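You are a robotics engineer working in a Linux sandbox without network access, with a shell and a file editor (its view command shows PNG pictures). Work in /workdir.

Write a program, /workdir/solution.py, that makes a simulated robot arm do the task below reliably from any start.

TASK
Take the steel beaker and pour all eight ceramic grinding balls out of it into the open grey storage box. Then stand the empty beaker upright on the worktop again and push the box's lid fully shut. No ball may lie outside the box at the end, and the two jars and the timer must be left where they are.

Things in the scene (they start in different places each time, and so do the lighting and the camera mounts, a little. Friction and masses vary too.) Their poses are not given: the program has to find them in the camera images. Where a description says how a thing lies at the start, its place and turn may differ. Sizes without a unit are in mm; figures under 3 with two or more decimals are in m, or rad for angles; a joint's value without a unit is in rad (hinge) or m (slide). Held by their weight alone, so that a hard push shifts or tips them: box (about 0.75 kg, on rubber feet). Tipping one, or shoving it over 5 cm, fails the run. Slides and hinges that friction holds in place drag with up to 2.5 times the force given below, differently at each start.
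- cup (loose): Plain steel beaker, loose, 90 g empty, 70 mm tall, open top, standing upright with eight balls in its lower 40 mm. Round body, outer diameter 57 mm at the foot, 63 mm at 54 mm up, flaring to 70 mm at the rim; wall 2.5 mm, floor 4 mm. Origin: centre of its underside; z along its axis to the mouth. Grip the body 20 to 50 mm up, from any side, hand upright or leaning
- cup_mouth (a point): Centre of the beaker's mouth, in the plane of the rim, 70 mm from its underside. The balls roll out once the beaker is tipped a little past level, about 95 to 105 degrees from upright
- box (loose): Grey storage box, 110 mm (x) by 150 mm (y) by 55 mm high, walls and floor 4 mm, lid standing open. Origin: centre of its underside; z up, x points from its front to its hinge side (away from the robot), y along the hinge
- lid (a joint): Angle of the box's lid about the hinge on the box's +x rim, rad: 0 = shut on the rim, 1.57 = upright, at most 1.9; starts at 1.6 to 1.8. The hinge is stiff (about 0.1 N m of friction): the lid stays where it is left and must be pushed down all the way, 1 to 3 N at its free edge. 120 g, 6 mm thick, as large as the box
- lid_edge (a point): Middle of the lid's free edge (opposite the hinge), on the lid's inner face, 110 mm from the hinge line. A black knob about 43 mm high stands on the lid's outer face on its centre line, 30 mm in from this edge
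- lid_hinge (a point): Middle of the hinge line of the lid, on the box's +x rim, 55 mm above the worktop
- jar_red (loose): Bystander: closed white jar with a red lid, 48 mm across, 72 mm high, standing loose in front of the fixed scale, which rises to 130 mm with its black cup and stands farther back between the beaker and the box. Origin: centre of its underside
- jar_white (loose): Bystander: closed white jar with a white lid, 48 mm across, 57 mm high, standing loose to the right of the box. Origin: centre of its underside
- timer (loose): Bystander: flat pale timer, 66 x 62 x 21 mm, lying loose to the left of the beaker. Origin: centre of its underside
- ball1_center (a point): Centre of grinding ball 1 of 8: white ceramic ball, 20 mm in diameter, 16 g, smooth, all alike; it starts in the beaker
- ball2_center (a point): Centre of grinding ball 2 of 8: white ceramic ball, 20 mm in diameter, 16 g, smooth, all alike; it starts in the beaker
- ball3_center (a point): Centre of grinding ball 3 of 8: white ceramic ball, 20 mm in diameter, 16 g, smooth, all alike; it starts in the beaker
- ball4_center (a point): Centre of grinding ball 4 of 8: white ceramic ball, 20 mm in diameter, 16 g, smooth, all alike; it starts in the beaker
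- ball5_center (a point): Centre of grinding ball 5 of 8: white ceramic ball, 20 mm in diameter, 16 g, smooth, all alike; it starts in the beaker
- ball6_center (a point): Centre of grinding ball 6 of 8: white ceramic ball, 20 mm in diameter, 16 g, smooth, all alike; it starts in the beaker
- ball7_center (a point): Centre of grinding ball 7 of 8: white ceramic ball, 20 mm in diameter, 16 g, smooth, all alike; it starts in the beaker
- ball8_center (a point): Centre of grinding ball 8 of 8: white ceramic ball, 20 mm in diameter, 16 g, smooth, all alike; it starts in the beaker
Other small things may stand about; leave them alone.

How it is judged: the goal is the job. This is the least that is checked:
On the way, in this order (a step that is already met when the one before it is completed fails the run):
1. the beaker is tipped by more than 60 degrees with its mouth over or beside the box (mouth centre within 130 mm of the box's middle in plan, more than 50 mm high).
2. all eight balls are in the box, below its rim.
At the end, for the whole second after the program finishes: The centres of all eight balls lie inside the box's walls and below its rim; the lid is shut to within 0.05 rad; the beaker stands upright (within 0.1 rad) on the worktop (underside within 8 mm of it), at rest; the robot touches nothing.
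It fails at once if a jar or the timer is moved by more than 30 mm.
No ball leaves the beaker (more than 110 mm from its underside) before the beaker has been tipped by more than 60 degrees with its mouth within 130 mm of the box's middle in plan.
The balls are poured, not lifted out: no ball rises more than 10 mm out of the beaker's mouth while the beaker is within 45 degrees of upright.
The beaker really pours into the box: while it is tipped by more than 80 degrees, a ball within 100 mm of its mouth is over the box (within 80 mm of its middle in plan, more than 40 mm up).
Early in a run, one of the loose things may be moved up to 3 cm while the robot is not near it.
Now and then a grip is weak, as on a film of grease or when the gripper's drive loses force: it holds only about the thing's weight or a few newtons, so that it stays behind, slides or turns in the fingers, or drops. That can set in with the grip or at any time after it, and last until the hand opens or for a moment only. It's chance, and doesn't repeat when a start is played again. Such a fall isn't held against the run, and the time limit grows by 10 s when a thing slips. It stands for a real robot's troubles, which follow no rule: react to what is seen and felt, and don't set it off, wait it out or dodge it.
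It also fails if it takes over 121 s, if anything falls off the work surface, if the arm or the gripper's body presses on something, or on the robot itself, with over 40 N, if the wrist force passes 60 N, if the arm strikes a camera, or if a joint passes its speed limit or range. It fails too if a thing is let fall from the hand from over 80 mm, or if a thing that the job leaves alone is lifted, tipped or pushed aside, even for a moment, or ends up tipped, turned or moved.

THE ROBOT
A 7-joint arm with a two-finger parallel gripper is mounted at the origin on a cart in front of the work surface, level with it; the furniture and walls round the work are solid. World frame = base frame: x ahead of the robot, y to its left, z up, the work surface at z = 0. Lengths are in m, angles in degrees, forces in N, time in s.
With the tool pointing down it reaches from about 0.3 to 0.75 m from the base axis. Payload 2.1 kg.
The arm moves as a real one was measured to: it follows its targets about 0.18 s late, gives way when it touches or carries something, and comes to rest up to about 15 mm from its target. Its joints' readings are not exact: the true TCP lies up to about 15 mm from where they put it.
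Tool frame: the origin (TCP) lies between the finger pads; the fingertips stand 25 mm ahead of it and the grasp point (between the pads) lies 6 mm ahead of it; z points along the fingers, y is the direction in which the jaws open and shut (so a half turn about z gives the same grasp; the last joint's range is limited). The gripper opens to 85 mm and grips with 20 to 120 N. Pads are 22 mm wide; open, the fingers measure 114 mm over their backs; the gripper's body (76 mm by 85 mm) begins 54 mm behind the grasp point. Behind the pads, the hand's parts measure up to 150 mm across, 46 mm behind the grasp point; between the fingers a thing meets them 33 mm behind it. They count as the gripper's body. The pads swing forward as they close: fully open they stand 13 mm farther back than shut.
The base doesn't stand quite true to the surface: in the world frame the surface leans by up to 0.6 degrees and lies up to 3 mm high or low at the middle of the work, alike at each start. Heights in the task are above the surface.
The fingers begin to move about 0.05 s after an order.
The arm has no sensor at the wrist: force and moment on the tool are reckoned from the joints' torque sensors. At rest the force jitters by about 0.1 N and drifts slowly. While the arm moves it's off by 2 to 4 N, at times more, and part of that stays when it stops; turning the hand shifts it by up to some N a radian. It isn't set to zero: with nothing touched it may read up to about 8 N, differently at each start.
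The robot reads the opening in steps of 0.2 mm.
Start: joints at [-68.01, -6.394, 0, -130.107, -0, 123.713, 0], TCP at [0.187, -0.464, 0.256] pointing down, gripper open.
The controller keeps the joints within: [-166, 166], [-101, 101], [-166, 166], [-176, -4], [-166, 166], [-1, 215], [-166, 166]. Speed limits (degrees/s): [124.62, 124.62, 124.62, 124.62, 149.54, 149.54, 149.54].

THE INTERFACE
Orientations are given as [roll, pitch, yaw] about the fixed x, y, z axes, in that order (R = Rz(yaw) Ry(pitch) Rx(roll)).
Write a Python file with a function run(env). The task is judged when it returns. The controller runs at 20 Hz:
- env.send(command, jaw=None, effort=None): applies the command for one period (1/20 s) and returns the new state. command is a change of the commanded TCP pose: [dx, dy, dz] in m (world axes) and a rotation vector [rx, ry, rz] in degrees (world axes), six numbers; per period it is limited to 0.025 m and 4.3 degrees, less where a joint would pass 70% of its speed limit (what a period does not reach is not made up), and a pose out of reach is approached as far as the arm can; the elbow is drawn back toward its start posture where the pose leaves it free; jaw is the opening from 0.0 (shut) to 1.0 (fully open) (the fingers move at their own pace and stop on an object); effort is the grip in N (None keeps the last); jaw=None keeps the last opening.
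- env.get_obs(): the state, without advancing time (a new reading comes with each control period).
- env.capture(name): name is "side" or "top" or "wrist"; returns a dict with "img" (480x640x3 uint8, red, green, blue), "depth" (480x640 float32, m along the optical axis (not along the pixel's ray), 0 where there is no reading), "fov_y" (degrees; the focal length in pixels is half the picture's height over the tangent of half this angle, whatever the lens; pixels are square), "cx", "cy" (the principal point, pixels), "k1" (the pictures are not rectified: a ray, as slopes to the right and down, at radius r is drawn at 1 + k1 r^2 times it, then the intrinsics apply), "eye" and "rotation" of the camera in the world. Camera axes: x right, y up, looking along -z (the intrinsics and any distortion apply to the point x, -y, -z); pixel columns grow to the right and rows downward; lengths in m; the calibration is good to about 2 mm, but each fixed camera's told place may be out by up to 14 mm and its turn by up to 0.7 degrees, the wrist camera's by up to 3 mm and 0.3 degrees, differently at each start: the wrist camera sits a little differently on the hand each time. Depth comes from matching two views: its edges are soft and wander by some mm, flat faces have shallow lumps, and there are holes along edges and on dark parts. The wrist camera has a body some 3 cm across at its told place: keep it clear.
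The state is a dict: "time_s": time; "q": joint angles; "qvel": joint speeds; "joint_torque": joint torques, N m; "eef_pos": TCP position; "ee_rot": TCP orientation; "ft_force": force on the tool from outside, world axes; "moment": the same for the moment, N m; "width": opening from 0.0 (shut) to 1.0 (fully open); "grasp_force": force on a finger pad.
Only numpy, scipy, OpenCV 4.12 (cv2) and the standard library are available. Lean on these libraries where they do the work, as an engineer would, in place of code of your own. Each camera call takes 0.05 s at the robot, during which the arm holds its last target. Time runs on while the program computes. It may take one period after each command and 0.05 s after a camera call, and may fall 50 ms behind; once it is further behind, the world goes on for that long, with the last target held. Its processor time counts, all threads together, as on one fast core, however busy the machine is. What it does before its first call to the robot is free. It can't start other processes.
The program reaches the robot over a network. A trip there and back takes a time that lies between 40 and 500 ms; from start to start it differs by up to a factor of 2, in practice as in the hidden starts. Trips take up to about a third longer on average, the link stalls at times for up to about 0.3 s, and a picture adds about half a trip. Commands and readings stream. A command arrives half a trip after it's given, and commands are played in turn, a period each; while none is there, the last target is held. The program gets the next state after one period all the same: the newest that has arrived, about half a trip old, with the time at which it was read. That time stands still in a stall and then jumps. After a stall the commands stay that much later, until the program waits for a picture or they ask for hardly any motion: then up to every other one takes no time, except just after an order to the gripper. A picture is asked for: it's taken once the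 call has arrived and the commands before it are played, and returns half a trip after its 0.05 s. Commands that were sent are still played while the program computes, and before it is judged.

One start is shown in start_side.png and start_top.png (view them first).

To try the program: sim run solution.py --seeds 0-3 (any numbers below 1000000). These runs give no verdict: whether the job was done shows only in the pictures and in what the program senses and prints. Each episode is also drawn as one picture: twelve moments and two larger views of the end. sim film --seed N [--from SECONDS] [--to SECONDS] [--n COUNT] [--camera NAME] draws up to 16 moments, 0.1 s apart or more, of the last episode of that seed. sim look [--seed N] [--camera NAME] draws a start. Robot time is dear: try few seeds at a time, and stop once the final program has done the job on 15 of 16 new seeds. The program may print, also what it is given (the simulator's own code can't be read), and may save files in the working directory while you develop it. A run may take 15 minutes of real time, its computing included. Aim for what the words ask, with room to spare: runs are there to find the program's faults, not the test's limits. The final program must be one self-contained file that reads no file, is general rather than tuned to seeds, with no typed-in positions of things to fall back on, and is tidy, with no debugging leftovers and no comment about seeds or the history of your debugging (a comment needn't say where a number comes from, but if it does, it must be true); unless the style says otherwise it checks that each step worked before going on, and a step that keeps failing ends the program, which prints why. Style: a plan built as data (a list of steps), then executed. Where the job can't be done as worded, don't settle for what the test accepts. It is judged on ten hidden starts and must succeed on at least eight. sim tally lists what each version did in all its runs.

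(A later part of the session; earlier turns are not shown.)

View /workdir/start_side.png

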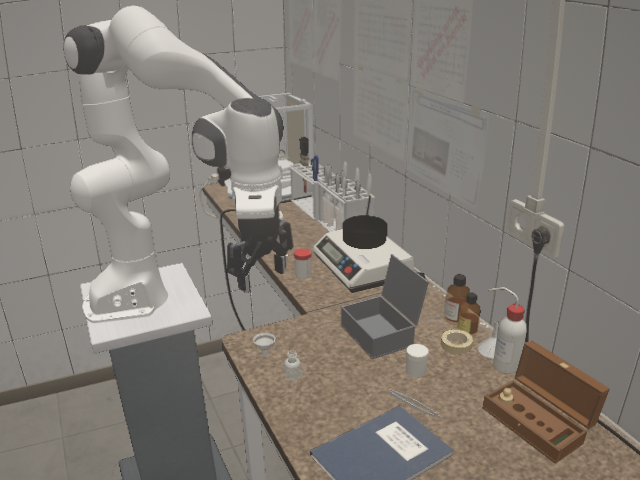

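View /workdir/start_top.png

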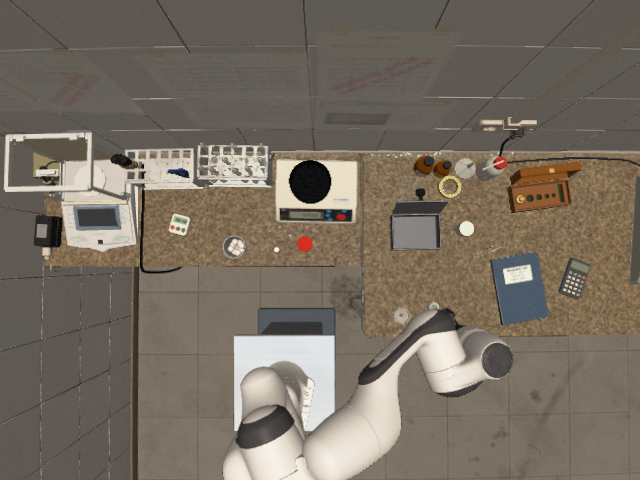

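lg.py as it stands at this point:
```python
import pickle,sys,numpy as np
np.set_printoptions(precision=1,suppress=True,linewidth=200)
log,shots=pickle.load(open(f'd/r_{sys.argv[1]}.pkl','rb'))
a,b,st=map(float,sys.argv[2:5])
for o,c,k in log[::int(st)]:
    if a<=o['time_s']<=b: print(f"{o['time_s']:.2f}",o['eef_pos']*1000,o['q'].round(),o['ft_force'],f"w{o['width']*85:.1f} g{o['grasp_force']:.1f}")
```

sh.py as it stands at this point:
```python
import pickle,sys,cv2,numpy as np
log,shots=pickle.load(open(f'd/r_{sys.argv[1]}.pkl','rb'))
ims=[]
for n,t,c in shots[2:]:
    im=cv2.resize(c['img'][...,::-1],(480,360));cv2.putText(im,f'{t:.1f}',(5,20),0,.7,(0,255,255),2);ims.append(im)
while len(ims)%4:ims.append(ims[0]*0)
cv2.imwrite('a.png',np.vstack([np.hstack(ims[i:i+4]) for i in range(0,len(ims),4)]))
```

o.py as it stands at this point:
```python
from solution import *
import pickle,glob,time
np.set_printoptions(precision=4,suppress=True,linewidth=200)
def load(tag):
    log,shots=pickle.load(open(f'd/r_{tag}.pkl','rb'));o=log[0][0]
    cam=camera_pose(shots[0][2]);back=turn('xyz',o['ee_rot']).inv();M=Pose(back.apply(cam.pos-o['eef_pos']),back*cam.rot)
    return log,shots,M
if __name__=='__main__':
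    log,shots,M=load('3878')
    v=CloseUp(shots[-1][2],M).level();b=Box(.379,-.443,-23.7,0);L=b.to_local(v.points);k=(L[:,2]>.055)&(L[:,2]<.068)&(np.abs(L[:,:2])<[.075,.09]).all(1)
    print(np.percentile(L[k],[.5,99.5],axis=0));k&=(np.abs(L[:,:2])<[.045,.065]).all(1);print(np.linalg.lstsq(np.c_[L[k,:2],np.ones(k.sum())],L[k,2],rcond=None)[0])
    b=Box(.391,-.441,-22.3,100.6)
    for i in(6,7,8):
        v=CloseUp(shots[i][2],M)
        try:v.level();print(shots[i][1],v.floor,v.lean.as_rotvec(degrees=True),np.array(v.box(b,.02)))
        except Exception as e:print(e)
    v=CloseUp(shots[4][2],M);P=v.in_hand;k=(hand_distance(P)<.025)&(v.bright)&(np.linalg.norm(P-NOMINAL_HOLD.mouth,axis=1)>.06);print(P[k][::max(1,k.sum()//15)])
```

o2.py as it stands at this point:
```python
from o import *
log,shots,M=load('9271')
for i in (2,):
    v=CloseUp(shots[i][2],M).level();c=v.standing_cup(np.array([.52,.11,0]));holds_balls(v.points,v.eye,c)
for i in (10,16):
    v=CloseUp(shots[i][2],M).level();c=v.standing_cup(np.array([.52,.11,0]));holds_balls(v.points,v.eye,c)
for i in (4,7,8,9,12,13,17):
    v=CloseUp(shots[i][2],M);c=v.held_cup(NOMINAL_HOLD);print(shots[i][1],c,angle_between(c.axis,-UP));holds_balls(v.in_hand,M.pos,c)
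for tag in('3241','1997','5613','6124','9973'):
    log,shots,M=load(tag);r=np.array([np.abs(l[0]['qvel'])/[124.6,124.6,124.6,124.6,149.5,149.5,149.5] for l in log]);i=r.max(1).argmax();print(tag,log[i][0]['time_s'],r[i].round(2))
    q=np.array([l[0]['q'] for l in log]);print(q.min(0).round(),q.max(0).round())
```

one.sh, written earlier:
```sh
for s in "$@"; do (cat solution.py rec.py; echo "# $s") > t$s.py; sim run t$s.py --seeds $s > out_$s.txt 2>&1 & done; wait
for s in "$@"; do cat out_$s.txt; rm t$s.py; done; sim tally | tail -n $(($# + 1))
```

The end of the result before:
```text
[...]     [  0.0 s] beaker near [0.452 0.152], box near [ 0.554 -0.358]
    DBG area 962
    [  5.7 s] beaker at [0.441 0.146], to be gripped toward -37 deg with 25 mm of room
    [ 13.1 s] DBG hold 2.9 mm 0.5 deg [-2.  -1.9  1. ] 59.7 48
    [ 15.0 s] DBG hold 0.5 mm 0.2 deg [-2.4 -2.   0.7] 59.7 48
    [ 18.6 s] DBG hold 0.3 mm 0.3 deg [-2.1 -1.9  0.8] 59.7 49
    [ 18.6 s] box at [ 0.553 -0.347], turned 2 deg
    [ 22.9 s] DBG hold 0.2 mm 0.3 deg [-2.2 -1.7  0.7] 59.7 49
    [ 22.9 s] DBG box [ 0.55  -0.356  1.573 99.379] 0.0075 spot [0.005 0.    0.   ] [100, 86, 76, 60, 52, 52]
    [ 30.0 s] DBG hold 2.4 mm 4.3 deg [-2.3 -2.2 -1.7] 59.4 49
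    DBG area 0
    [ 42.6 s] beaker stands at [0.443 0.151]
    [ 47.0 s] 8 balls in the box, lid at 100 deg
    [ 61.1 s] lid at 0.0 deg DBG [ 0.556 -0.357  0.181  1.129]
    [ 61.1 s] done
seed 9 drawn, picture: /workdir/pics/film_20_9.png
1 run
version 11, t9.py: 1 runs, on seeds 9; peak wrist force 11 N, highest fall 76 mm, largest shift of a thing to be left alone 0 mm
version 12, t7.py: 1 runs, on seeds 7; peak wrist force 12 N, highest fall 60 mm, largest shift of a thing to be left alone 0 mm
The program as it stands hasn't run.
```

```bash
cd /workdir; python3 lg.py 5613 0 9 8; python3 lg.py 9973 26 30.5 8
```

```bash
cd /workdir; sh one.sh 10 11 12 13 | grep -v "DBG area"
```

```text
0.89 [ 187.3 -463.9  257.2] [ -68.   -6.   -0. -130.    0.  124.   -0.] [1.4 1.  2.4] w85.1 g0.0
1.28 [ 187.4 -463.9  257.2] [ -68.   -6.    0. -130.   -0.  124.   -0.] [1.5 1.  2.3] w85.1 g0.0
1.68 [ 200.1 -458.6  257.2] [ -67.   -6.    1. -130.   -0.  124.   -5.] [-1.4  0.7  0.1] w85.1 g0.0
2.08 [ 241.2 -438.3  258.5] [ -63.   -7.    2. -130.    0.  124.  -21.] [ 1.2  0.2 -1.6] w85.1 g0.0
2.49 [ 283.6 -410.1  262.7] [ -59.   -7.    4. -130.   -0.  123.  -42.] [-0.1 -0.6 -1.7] w85.1 g0.0
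2.89 [ 321.9 -379.6  264.8] [ -54.   -8.    5. -130.    0.  123.  -63.] [ 0.5 -1.8  1.3] w85.1 g0.0
3.27 [ 358.7 -341.2  266.4] [ -49.   -8.    6. -131.   -0.  123.  -81.] [-1.5 -1.7  0. ] w85.1 g0.0
3.67 [ 378.4 -234.4  256.2] [ -41.  -19.   11. -144.   -2.  130.  -88.] [-2.8 -2.2 -1.9] w85.1 g0.0
4.08 [ 369.9 -107.   237.8] [ -29.  -33.   20. -160.   -5.  137.  -89.] [-2.8 -0.8  2.4] w85.1 g0.0
4.47 [355.8   8.9 218.7] [ -15.  -40.   32. -167.   -8.  140.  -85.] [-1.  -1.6  1.8] w85.1 g0.0
4.88 [345.  115.8 204.2] [  -7.  -38.   48. -166.  -17.  142.  -78.] [-0.8 -1.4  0.6] w85.1 g0.0
5.25 [344.9 190.7 191.4] [  -9.  -31.   59. -160.  -26.  142.  -72.] [-0.2  0.9 -1.1] w85.1 g0.0
5.69 [355.7 202.5 186.6] [ -11.  -26.   59. -157.  -31.  141.  -69.] [ 1.7 -1.4  0.1] w85.1 g0.0
6.49 [365.  203.1 187.9] [  -8.  -21.   54. -154.  -35.  139.  -67.] [ 1.5 -0.   1.1] w85.1 g0.0
6.89 [364.5 203.3 188.2] [  -7.  -21.   53. -154.  -35.  139.  -66.] [1.3 0.4 1.6] w85.1 g0.0
7.30 [364.3 201.6 178.4] [  -7.  -18.   55. -154.  -47.  136.  -56.] [ 0.2 -1.3  1.6] w85.1 g0.0
7.68 [358.9 189.6 136.6] [ -10.    4.   64. -153.  -76.  114.  -28.] [ 0.7 -1.2  1.9] w85.1 g0.0
8.10 [359.4 200.7  97.7] [   4.   18.   52. -149.  -84.  103.  -18.] [-0.2 -1.8  0.5] w85.1 g0.0
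8.91 [365.1 209.7  94.7] [  17.   17.   40. -148.  -84.  105.  -17.] [-0.5 -0.8 -0.6] w85.1 g0.0
26.07 [ 514.1 -380.9  112.4] [ -34.   21.   -0. -126. -132.  152. -105.] [-6.2 -0.9 -3.1] w59.7 g48.6
26.48 [ 517.3 -382.   110.3] [ -34.   22.    0. -125. -132.  152. -112.] [-5.  -0.  -3.4] w59.7 g48.6
26.88 [ 520.6 -382.4  107.9] [ -34.   23.    1. -124. -131.  151. -119.] [-5.5 -0.7 -3. ] w59.7 g48.6
27.28 [ 523.7 -382.5  105.1] [ -34.   23.    1. -124. -131.  151. -125.] [-7.3 -1.5 -1.3] w59.7 g48.6
27.68 [ 526.7 -382.6  102. ] [ -34.   24.    1. -123. -131.  150. -132.] [-3.6 -0.8 -2. ] w59.7 g48.6
28.08 [ 530.3 -383.6  101.3] [ -34.   25.    2. -123. -131.  148. -137.] [-5.9 -1.2 -3.9] w59.7 g48.9
28.48 [ 539.1 -382.   105.4] [ -32.   25.    2. -123. -132.  144. -142.] [-4.1 -1.4 -0.5] w59.4 g52.4
28.87 [ 545.  -377.3  108.4] [ -31.   25.    2. -124. -134.  141. -145.] [-3.3 -1.4 -2. ] w59.4 g49.3
29.25 [ 544.8 -370.9  108.5] [ -29.   25.    1. -126. -135.  137. -148.] [-2.9 -1.  -1.7] w59.4 g49.3
29.66 [ 542.9 -367.5  108.1] [ -27.   25.    0. -127. -135.  135. -150.] [-2.6 -2.3 -0.8] w59.4 g49.3
30.41 [ 541.6 -368.   108. ] [ -26.   25.   -1. -127. -136.  135. -150.] [-3.3 -1.3 -0.9] w59.4 g49.3
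```

```text
seed 10: ran (68.88 s, 0.48 s of it while the program computed)
  peaks (forces smoothed over 0.04 s; joint_speed as a share of its limit): {'wrist_N': 13.72, 'joint_speed': 0.6}
  printed:
    tag 9007
    [  0.0 s] beaker near [0.548 0.275], box near [ 0.482 -0.379]
    [  6.2 s] beaker at [0.554 0.27 ], to be gripped toward -19 deg with 12 mm of room
    [ 15.2 s] DBG hold 3.0 mm 0.1 deg [-2.8  1.2 -0. ] 58.8 49
    [ 17.0 s] DBG hold 0.1 mm 0.1 deg [-2.7  1.2  0. ] 58.8 49
    [ 22.1 s] DBG hold 0.1 mm 0.1 deg [-2.6  1.2  0.1] 58.8 49
    [ 22.1 s] box at [ 0.49  -0.402], turned -15 deg
    [ 26.3 s] DBG hold 0.4 mm 0.2 deg [-2.9  1.3 -0.2] 58.8 49
    [ 26.3 s] DBG box [  0.481  -0.405 -17.957  95.922] 0.0053 spot [0.005 0.008 0.   ] [98, 83, 70, 54, 52, 52]
    [ 33.7 s] DBG hold 2.0 mm 1.3 deg [-4.8  1.2  0.5] 58.3 52
    [ 47.7 s] beaker stands at [0.554 0.275]
    [ 52.9 s] 8 balls in the box, lid at 97 deg
    [ 66.9 s] lid at 0.0 deg DBG [  0.487  -0.417 -19.568   1.205]
    [ 66.9 s] done
seed 10 drawn, picture: /workdir/pics/film_25_10.png
1 run
seed 11: ran (74.01 s, 0.58 s of it while the program computed)
  peaks (forces smoothed over 0.04 s; joint_speed as a share of its limit): {'wrist_N': 15.34, 'joint_speed': 0.51}
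  printed:
    tag 2538
    [  0.0 s] beaker near [0.503 0.182], box near [ 0.311 -0.418]
    [  5.9 s] beaker at [0.521 0.177], to be gripped toward -36 deg with 25 mm of room
    [ 13.5 s] DBG hold 2.5 mm 0.4 deg [-2.  -1.4  0.4] 58.8 48
    [ 15.4 s] DBG hold 0.2 mm 0.3 deg [-2.  -1.6  0.3] 58.8 48
    [ 20.4 s] DBG hold 4.8 mm 2.9 deg [-5.  -2.2  4. ] 58.1 50
    [ 20.4 s] box at [ 0.322 -0.387], turned -23 deg
    [ 25.7 s] DBG hold 0.2 mm 0.3 deg [-4.9 -2.2  4. ] 58.1 50
    [ 25.7 s] DBG box [  0.318  -0.385 -22.424  93.293] 0.0011 spot [0.005 0.    0.   ] [100, 85, 75, 59, 52, 52]
    [ 38.1 s] DBG hold 2.1 mm 1.0 deg [-6.9 -1.8  4.2] 57.9 52
    [ 53.4 s] beaker stands at [0.523 0.18 ]
    [ 58.4 s] 8 balls in the box, lid at 93 deg
    [ 72.1 s] lid at -0.0 deg DBG [  0.323  -0.389 -23.322   1.386]
    [ 72.1 s] done
seed 11 drawn, picture: /workdir/pics/film_22_11.png
1 run
seed 12: ran (65.0 s, 0.52 s of it while the program computed)
  peaks (forces smoothed over 0.04 s; joint_speed as a share of its limit): {'wrist_N': 12.58, 'joint_speed': 0.49}
  printed:
    tag 4950
    [  0.0 s] beaker near [0.539 0.152], box near [ 0.443 -0.361]
    [  5.9 s] beaker at [0.541 0.138], to be gripped toward -41 deg with 25 mm of room
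    [ 13.6 s] DBG hold 2.2 mm 0.2 deg [-1.9 -0.6  0.8] 59.9 48
    [ 15.5 s] DBG hold 0.2 mm 0.1 deg [-2.1 -0.7  0.7] 59.7 48
    [ 19.8 s] DBG hold 0.2 mm 0.2 deg [-1.9 -0.6  0.7] 59.7 49
    [ 19.8 s] box at [ 0.432 -0.353], turned -17 deg
    [ 23.9 s] DBG hold 0.3 mm 0.7 deg [-2.2 -0.6  0.6] 59.7 49
    [ 23.9 s] DBG box [  0.422  -0.352 -17.019  95.184] 0.0078 spot [0.005 0.008 0.   ] [99, 83, 72, 54, 52, 52]
    [ 31.1 s] DBG hold 4.9 mm 8.7 deg [-2.4 -0.6 -4.4] 59.4 50
    [ 44.3 s] beaker stands at [0.542 0.144]
    [ 49.0 s] 8 balls in the box, lid at 96 deg
    [ 63.0 s] lid at 0.1 deg DBG [  0.425  -0.363 -18.684   1.457]
    [ 63.0 s] done
seed 12 drawn, picture: /workdir/pics/film_23_12.png
1 run
seed 13: ran (80.66 s, 0.67 s of it while the program computed)
  peaks (forces smoothed over 0.04 s; joint_speed as a share of its limit): {'wrist_N': 10.01, 'joint_speed': 0.51}
  printed:
    tag 5953
    [  0.0 s] beaker near [0.461 0.203], box near [ 0.446 -0.301]
    [  5.9 s] beaker at [0.443 0.188], to be gripped toward -32 deg with 25 mm of room
    [ 13.5 s] DBG hold 3.4 mm 0.2 deg [-2.3 -2.4  0.9] 59.0 49
    [ 15.5 s] DBG hold 5.5 mm 3.3 deg [-6.4 -2.3  4.5] 58.1 50
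    [ 15.5 s] could not lift the beaker: the beaker slid 5 mm and turned 3 deg
    [ 23.1 s] beaker at [0.444 0.189], to be gripped toward -32 deg with 25 mm of room
    [ 30.8 s] DBG hold 3.4 mm 0.2 deg [-2.4 -2.2  1. ] 58.8 49
    [ 32.7 s] DBG hold 0.2 mm 0.2 deg [-2.5 -2.2  0.9] 58.8 49
    [ 36.8 s] DBG hold 0.2 mm 0.2 deg [-2.3 -2.3  1. ] 58.8 49
    [ 36.8 s] box at [ 0.421 -0.333], turned -15 deg
    [ 41.1 s] DBG hold 0.2 mm 0.3 deg [-2.4 -2.2  1. ] 58.8 49
    [ 41.1 s] DBG box [  0.423  -0.34  -14.618  90.579] 0.0093 spot [0.    0.008 0.   ] [100, 86, 75, 61, 52, 52]
    [ 48.3 s] DBG hold 1.7 mm 0.5 deg [-4.1 -2.3  1.3] 58.6 50
    [ 60.9 s] beaker stands at [0.443 0.193]
    [ 65.6 s] 8 balls in the box, lid at 93 deg
    [ 78.8 s] lid at -0.0 deg DBG [  0.424  -0.341 -15.857   1.368]
    [ 78.8 s] done
seed 13 drawn, picture: /workdir/pics/film_24_13.png
1 run
version 13, t12.py: 1 runs, on seeds 12; peak wrist force 13 N, highest fall 65 mm, largest shift of a thing to be left alone 0 mm
version 14, t10.py: 1 runs, on seeds 10; peak wrist force 14 N, highest fall 49 mm, largest shift of a thing to be left alone 0 mm
version 15, t11.py: 1 runs, on seeds 11; peak wrist force 15 N, highest fall 55 mm, largest shift of a thing to be left alone 0 mm
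version 16, t13.py: 1 runs, on seeds 13; peak wrist force 10 N, highest fall 77 mm, largest shift of a thing to be left alone 0 mm
The program as it stands hasn't run.
```

```bash
cd /workdir; cat out_11.txt | grep -A3 "25.7"; python3 lg.py 2538 15 40 10; python3 sh.py 2538; cat > o2.py <<'E'
from o import *
ims=[]
for tag in('2538','5953'):
    log,shots,M=load(tag);o=Overview(shots[1][2]);b=o.find_box();f=o.obstacles(b)
    ims+= [cv2.applyColorMap(np.clip(h[::-1,::-1]/.2*255,0,255).astype(np.uint8),cv2.COLORMAP_TURBO) for h in(o.height,f.values)]
cv2.imwrite('b.png',cv2.resize(np.vstack([np.hstack(ims[:2]),np.hstack(ims[2:])]),None,fx=2,fy=2))
E
python3 o2.py
```

View /workdir/a.png

View /workdir/b.png

```text
    [ 25.7 s] DBG hold 0.2 mm 0.3 deg [-4.9 -2.2  4. ] 58.1 50
    [ 25.7 s] DBG box [  0.318  -0.385 -22.424  93.293] 0.0011 spot [0.005 0.    0.   ] [100, 85, 75, 59, 52, 52]
    [ 38.1 s] DBG hold 2.1 mm 1.0 deg [-6.9 -1.8  4.2] 57.9 52
    DBG area 0
    [ 53.4 s] beaker stands at [0.523 0.18 ]
15.07 [519.5 187.6  43.5] [  55.   32.  -17. -130.  -93.  126.  -17.] [-3.7  5.1 -6.5] w58.8 g48.4
16.00 [521.  189.5  50.4] [  56.   31.  -17. -130.  -92.  126.  -17.] [-3.2  4.6 -5.9] w58.8 g48.4
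16.49 [521.1 189.5  58.9] [  56.   30.  -17. -131.  -91.  126.  -19.] [-3.2  4.7 -7.8] w58.8 g48.4
16.99 [520.9 189.5 113.3] [  56.   21.  -18. -134.  -90.  125.  -26.] [-3.9  6.1 -7.9] w58.1 g50.1
17.48 [514.5 183.7 136. ] [  56.   17.  -18. -136.  -89.  124.  -29.] [-4.3  3.8 -9.1] w58.1 g50.2
17.99 [488.6 183.3 133. ] [  56.   15.  -16. -139.  -87.  122.  -29.] [-1.3  3.5 -7.2] w58.1 g50.3
18.50 [402.8 174.  137.2] [  60.    7.  -10. -149.  -79.  115.  -26.] [-4.9  7.3 -6.2] w58.1 g50.2
18.98 [394.1 108.7 143.6] [  56.    4.  -12. -151.  -72.  112.  -25.] [-4.5  7.  -5.4] w58.1 g50.2
19.49 [389.   18.7 142.5] [  48.    3.  -16. -151.  -65.  112.  -25.] [-2.1  7.2 -5.3] w58.1 g50.3
19.99 [386.4 -66.4 148.1] [  38.    3.  -21. -147.  -57.  111.  -26.] [ 0.1  5.3 -6.1] w58.1 g50.3
20.99 [ 396.  -120.   143.1] [  29.   10.  -21. -139.  -50.  109.  -31.] [-2.6  5.3 -5.8] w58.1 g50.2
21.47 [ 396.2 -119.9  142.8] [  28.   10.  -20. -139.  -50.  109.  -31.] [-2.1  5.6 -5.6] w58.1 g50.2
22.00 [ 378.  -155.1  137.8] [  25.    8.  -19. -147.  -65.  112.  -30.] [-1.   6.6 -6.2] w58.1 g50.2
22.49 [ 332.3 -203.3  135. ] [  17.   -3.  -20. -163.  -92.  116.  -24.] [-0.9  7.1 -6.8] w58.1 g50.2
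23.00 [ 291.2 -260.8  128.9] [   2.  -10.  -24. -170. -115.  124.  -30.] [-2.6  5.  -5.8] w58.1 g50.2
23.49 [ 252.6 -319.1  124.9] [ -14.  -11.  -28. -170. -135.  133.  -43.] [-3.1  7.2 -7. ] w58.1 g50.3
24.00 [ 237.8 -368.   146. ] [ -25.  -13.  -28. -165. -141.  143.  -59.] [-3.3  5.7 -7.4] w58.1 g50.2
24.49 [ 247.4 -381.5  215.1] [ -34.  -23.  -23. -163. -129.  151.  -84.] [-4.   5.9 -5.3] w58.1 g50.3
24.98 [ 247.7 -390.8  288.1] [ -42.  -32.  -17. -162. -110.  157. -112.] [-3.1  5.3 -7.3] w58.1 g50.2
25.50 [ 244.5 -394.7  335.8] [ -46.  -38.  -14. -161.  -96.  159. -132.] [-3.1  3.2 -6.7] w58.1 g50.2
26.39 [ 244.  -394.5  338.2] [ -48.  -38.  -12. -161.  -95.  160. -134.] [-3.6  2.5 -5.2] w58.1 g50.2
26.91 [ 244.5 -393.9  339.3] [ -49.  -38.  -11. -161.  -94.  161. -134.] [-3.3  2.8 -5.8] w58.1 g50.2
27.38 [ 242.9 -390.6  326.4] [ -50.  -37.  -11. -162.  -97.  161. -132.] [-2.3  4.6 -4.7] w58.1 g50.2
27.90 [ 242.5 -389.6  304.5] [ -50.  -34.  -11. -162. -104.  161. -124.] [-2.5  4.2 -6. ] w58.1 g50.2
28.39 [ 246.3 -386.3  284.3] [ -48.  -32.  -12. -162. -110.  160. -117.] [-4.4  6.2 -4.1] w58.1 g50.2
28.90 [ 247.4 -385.8  262.9] [ -45.  -29.  -13. -162. -116.  158. -111.] [-3.8  5.7 -4. ] w58.1 g50.2
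29.39 [ 248.1 -385.5  242.8] [ -42.  -26.  -15. -162. -121.  155. -105.] [-5.3  4.3 -3.9] w58.1 g50.2
29.91 [ 250.3 -386.4  223.2] [ -40.  -22.  -16. -161. -125.  153.  -99.] [-3.9  5.4 -5.1] w58.1 g50.2
30.40 [ 252.6 -387.1  204.6] [ -39.  -19.  -16. -161. -129.  152.  -94.] [-4.1  5.5 -4.7] w58.1 g50.2
30.90 [ 252.9 -387.5  184.9] [ -38.  -15.  -16. -160. -132.  150.  -89.] [-3.1  6.  -4.8] w58.1 g50.2
31.41 [ 253.3 -387.4  165.6] [ -38.  -11.  -15. -160. -135.  148.  -84.] [-3.9  6.7 -5.5] w58.1 g50.2
31.90 [ 257.2 -385.3  147. ] [ -38.   -7.  -14. -159. -138.  146.  -80.] [-1.9  4.8 -4.2] w58.1 g50.2
32.41 [ 262.6 -383.9  128.6] [ -38.   -3.  -12. -159. -139.  144.  -78.] [-3.3  4.  -5.6] w58.1 g50.3
32.90 [ 270.7 -389.7  116.4] [ -39.    0.  -10. -157. -140.  143.  -81.] [-3.2  6.4 -5.5] w58.1 g50.2
33.40 [ 270.4 -392.3  110.4] [ -41.    2.   -8. -156. -141.  143.  -83.] [-3.5  5.6 -6. ] w58.1 g50.2
33.90 [ 270.5 -393.8  108.6] [ -42.    2.   -7. -156. -141.  142.  -88.] [-2.7  5.4 -4.8] w58.1 g50.3
34.40 [ 273.9 -396.7  105.6] [ -43.    4.   -5. -155. -141.  142.  -96.] [-4.9  5.6 -5.4] w58.1 g50.3
34.90 [ 278.2 -399.   102.6] [ -44.    5.   -4. -154. -141.  142. -104.] [-4.2  6.8 -5.5] w58.1 g50.3
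35.41 [ 282.8 -400.6   99.2] [ -44.    6.   -4. -153. -141.  141. -113.] [-3.4  6.6 -5. ] w58.1 g50.2
35.91 [ 288.2 -402.4   97.9] [ -44.    7.   -2. -153. -141.  139. -120.] [-4.4  6.2 -5.5] w58.1 g51.7
36.40 [ 295.5 -406.9  101.3] [ -44.    8.   -1. -153. -141.  135. -127.] [-5.1  5.1 -5.3] w57.9 g53.3
36.91 [ 303.5 -403.7  103.7] [ -42.    9.   -0. -153. -139.  130. -134.] [-4.4  3.  -6.3] w57.9 g52.1
37.40 [ 305.6 -395.2  105. ] [ -40.   10.    0. -155. -138.  124. -140.] [-3.6  5.4 -4.9] w57.9 g52.1
37.91 [ 306.1 -390.9  105.2] [ -39.   10.    0. -156. -137.  123. -141.] [-3.8  5.5 -4.4] w57.9 g52.1
38.73 [ 305.7 -390.7  105.5] [ -38.   10.   -0. -156. -137.  123. -141.] [-4.2  6.  -4.6] w57.9 g52.1
39.23 [ 303.8 -394.3  115.4] [ -38.    8.   -2. -156. -136.  125. -142.] [-3.4  6.3 -5.3] w57.9 g52.1
39.73 [ 283.6 -397.1  134.9] [ -41.   -0.   -5. -156. -135.  140. -130.] [-4.9  5.3 -3.9] w57.9 g52.0
```

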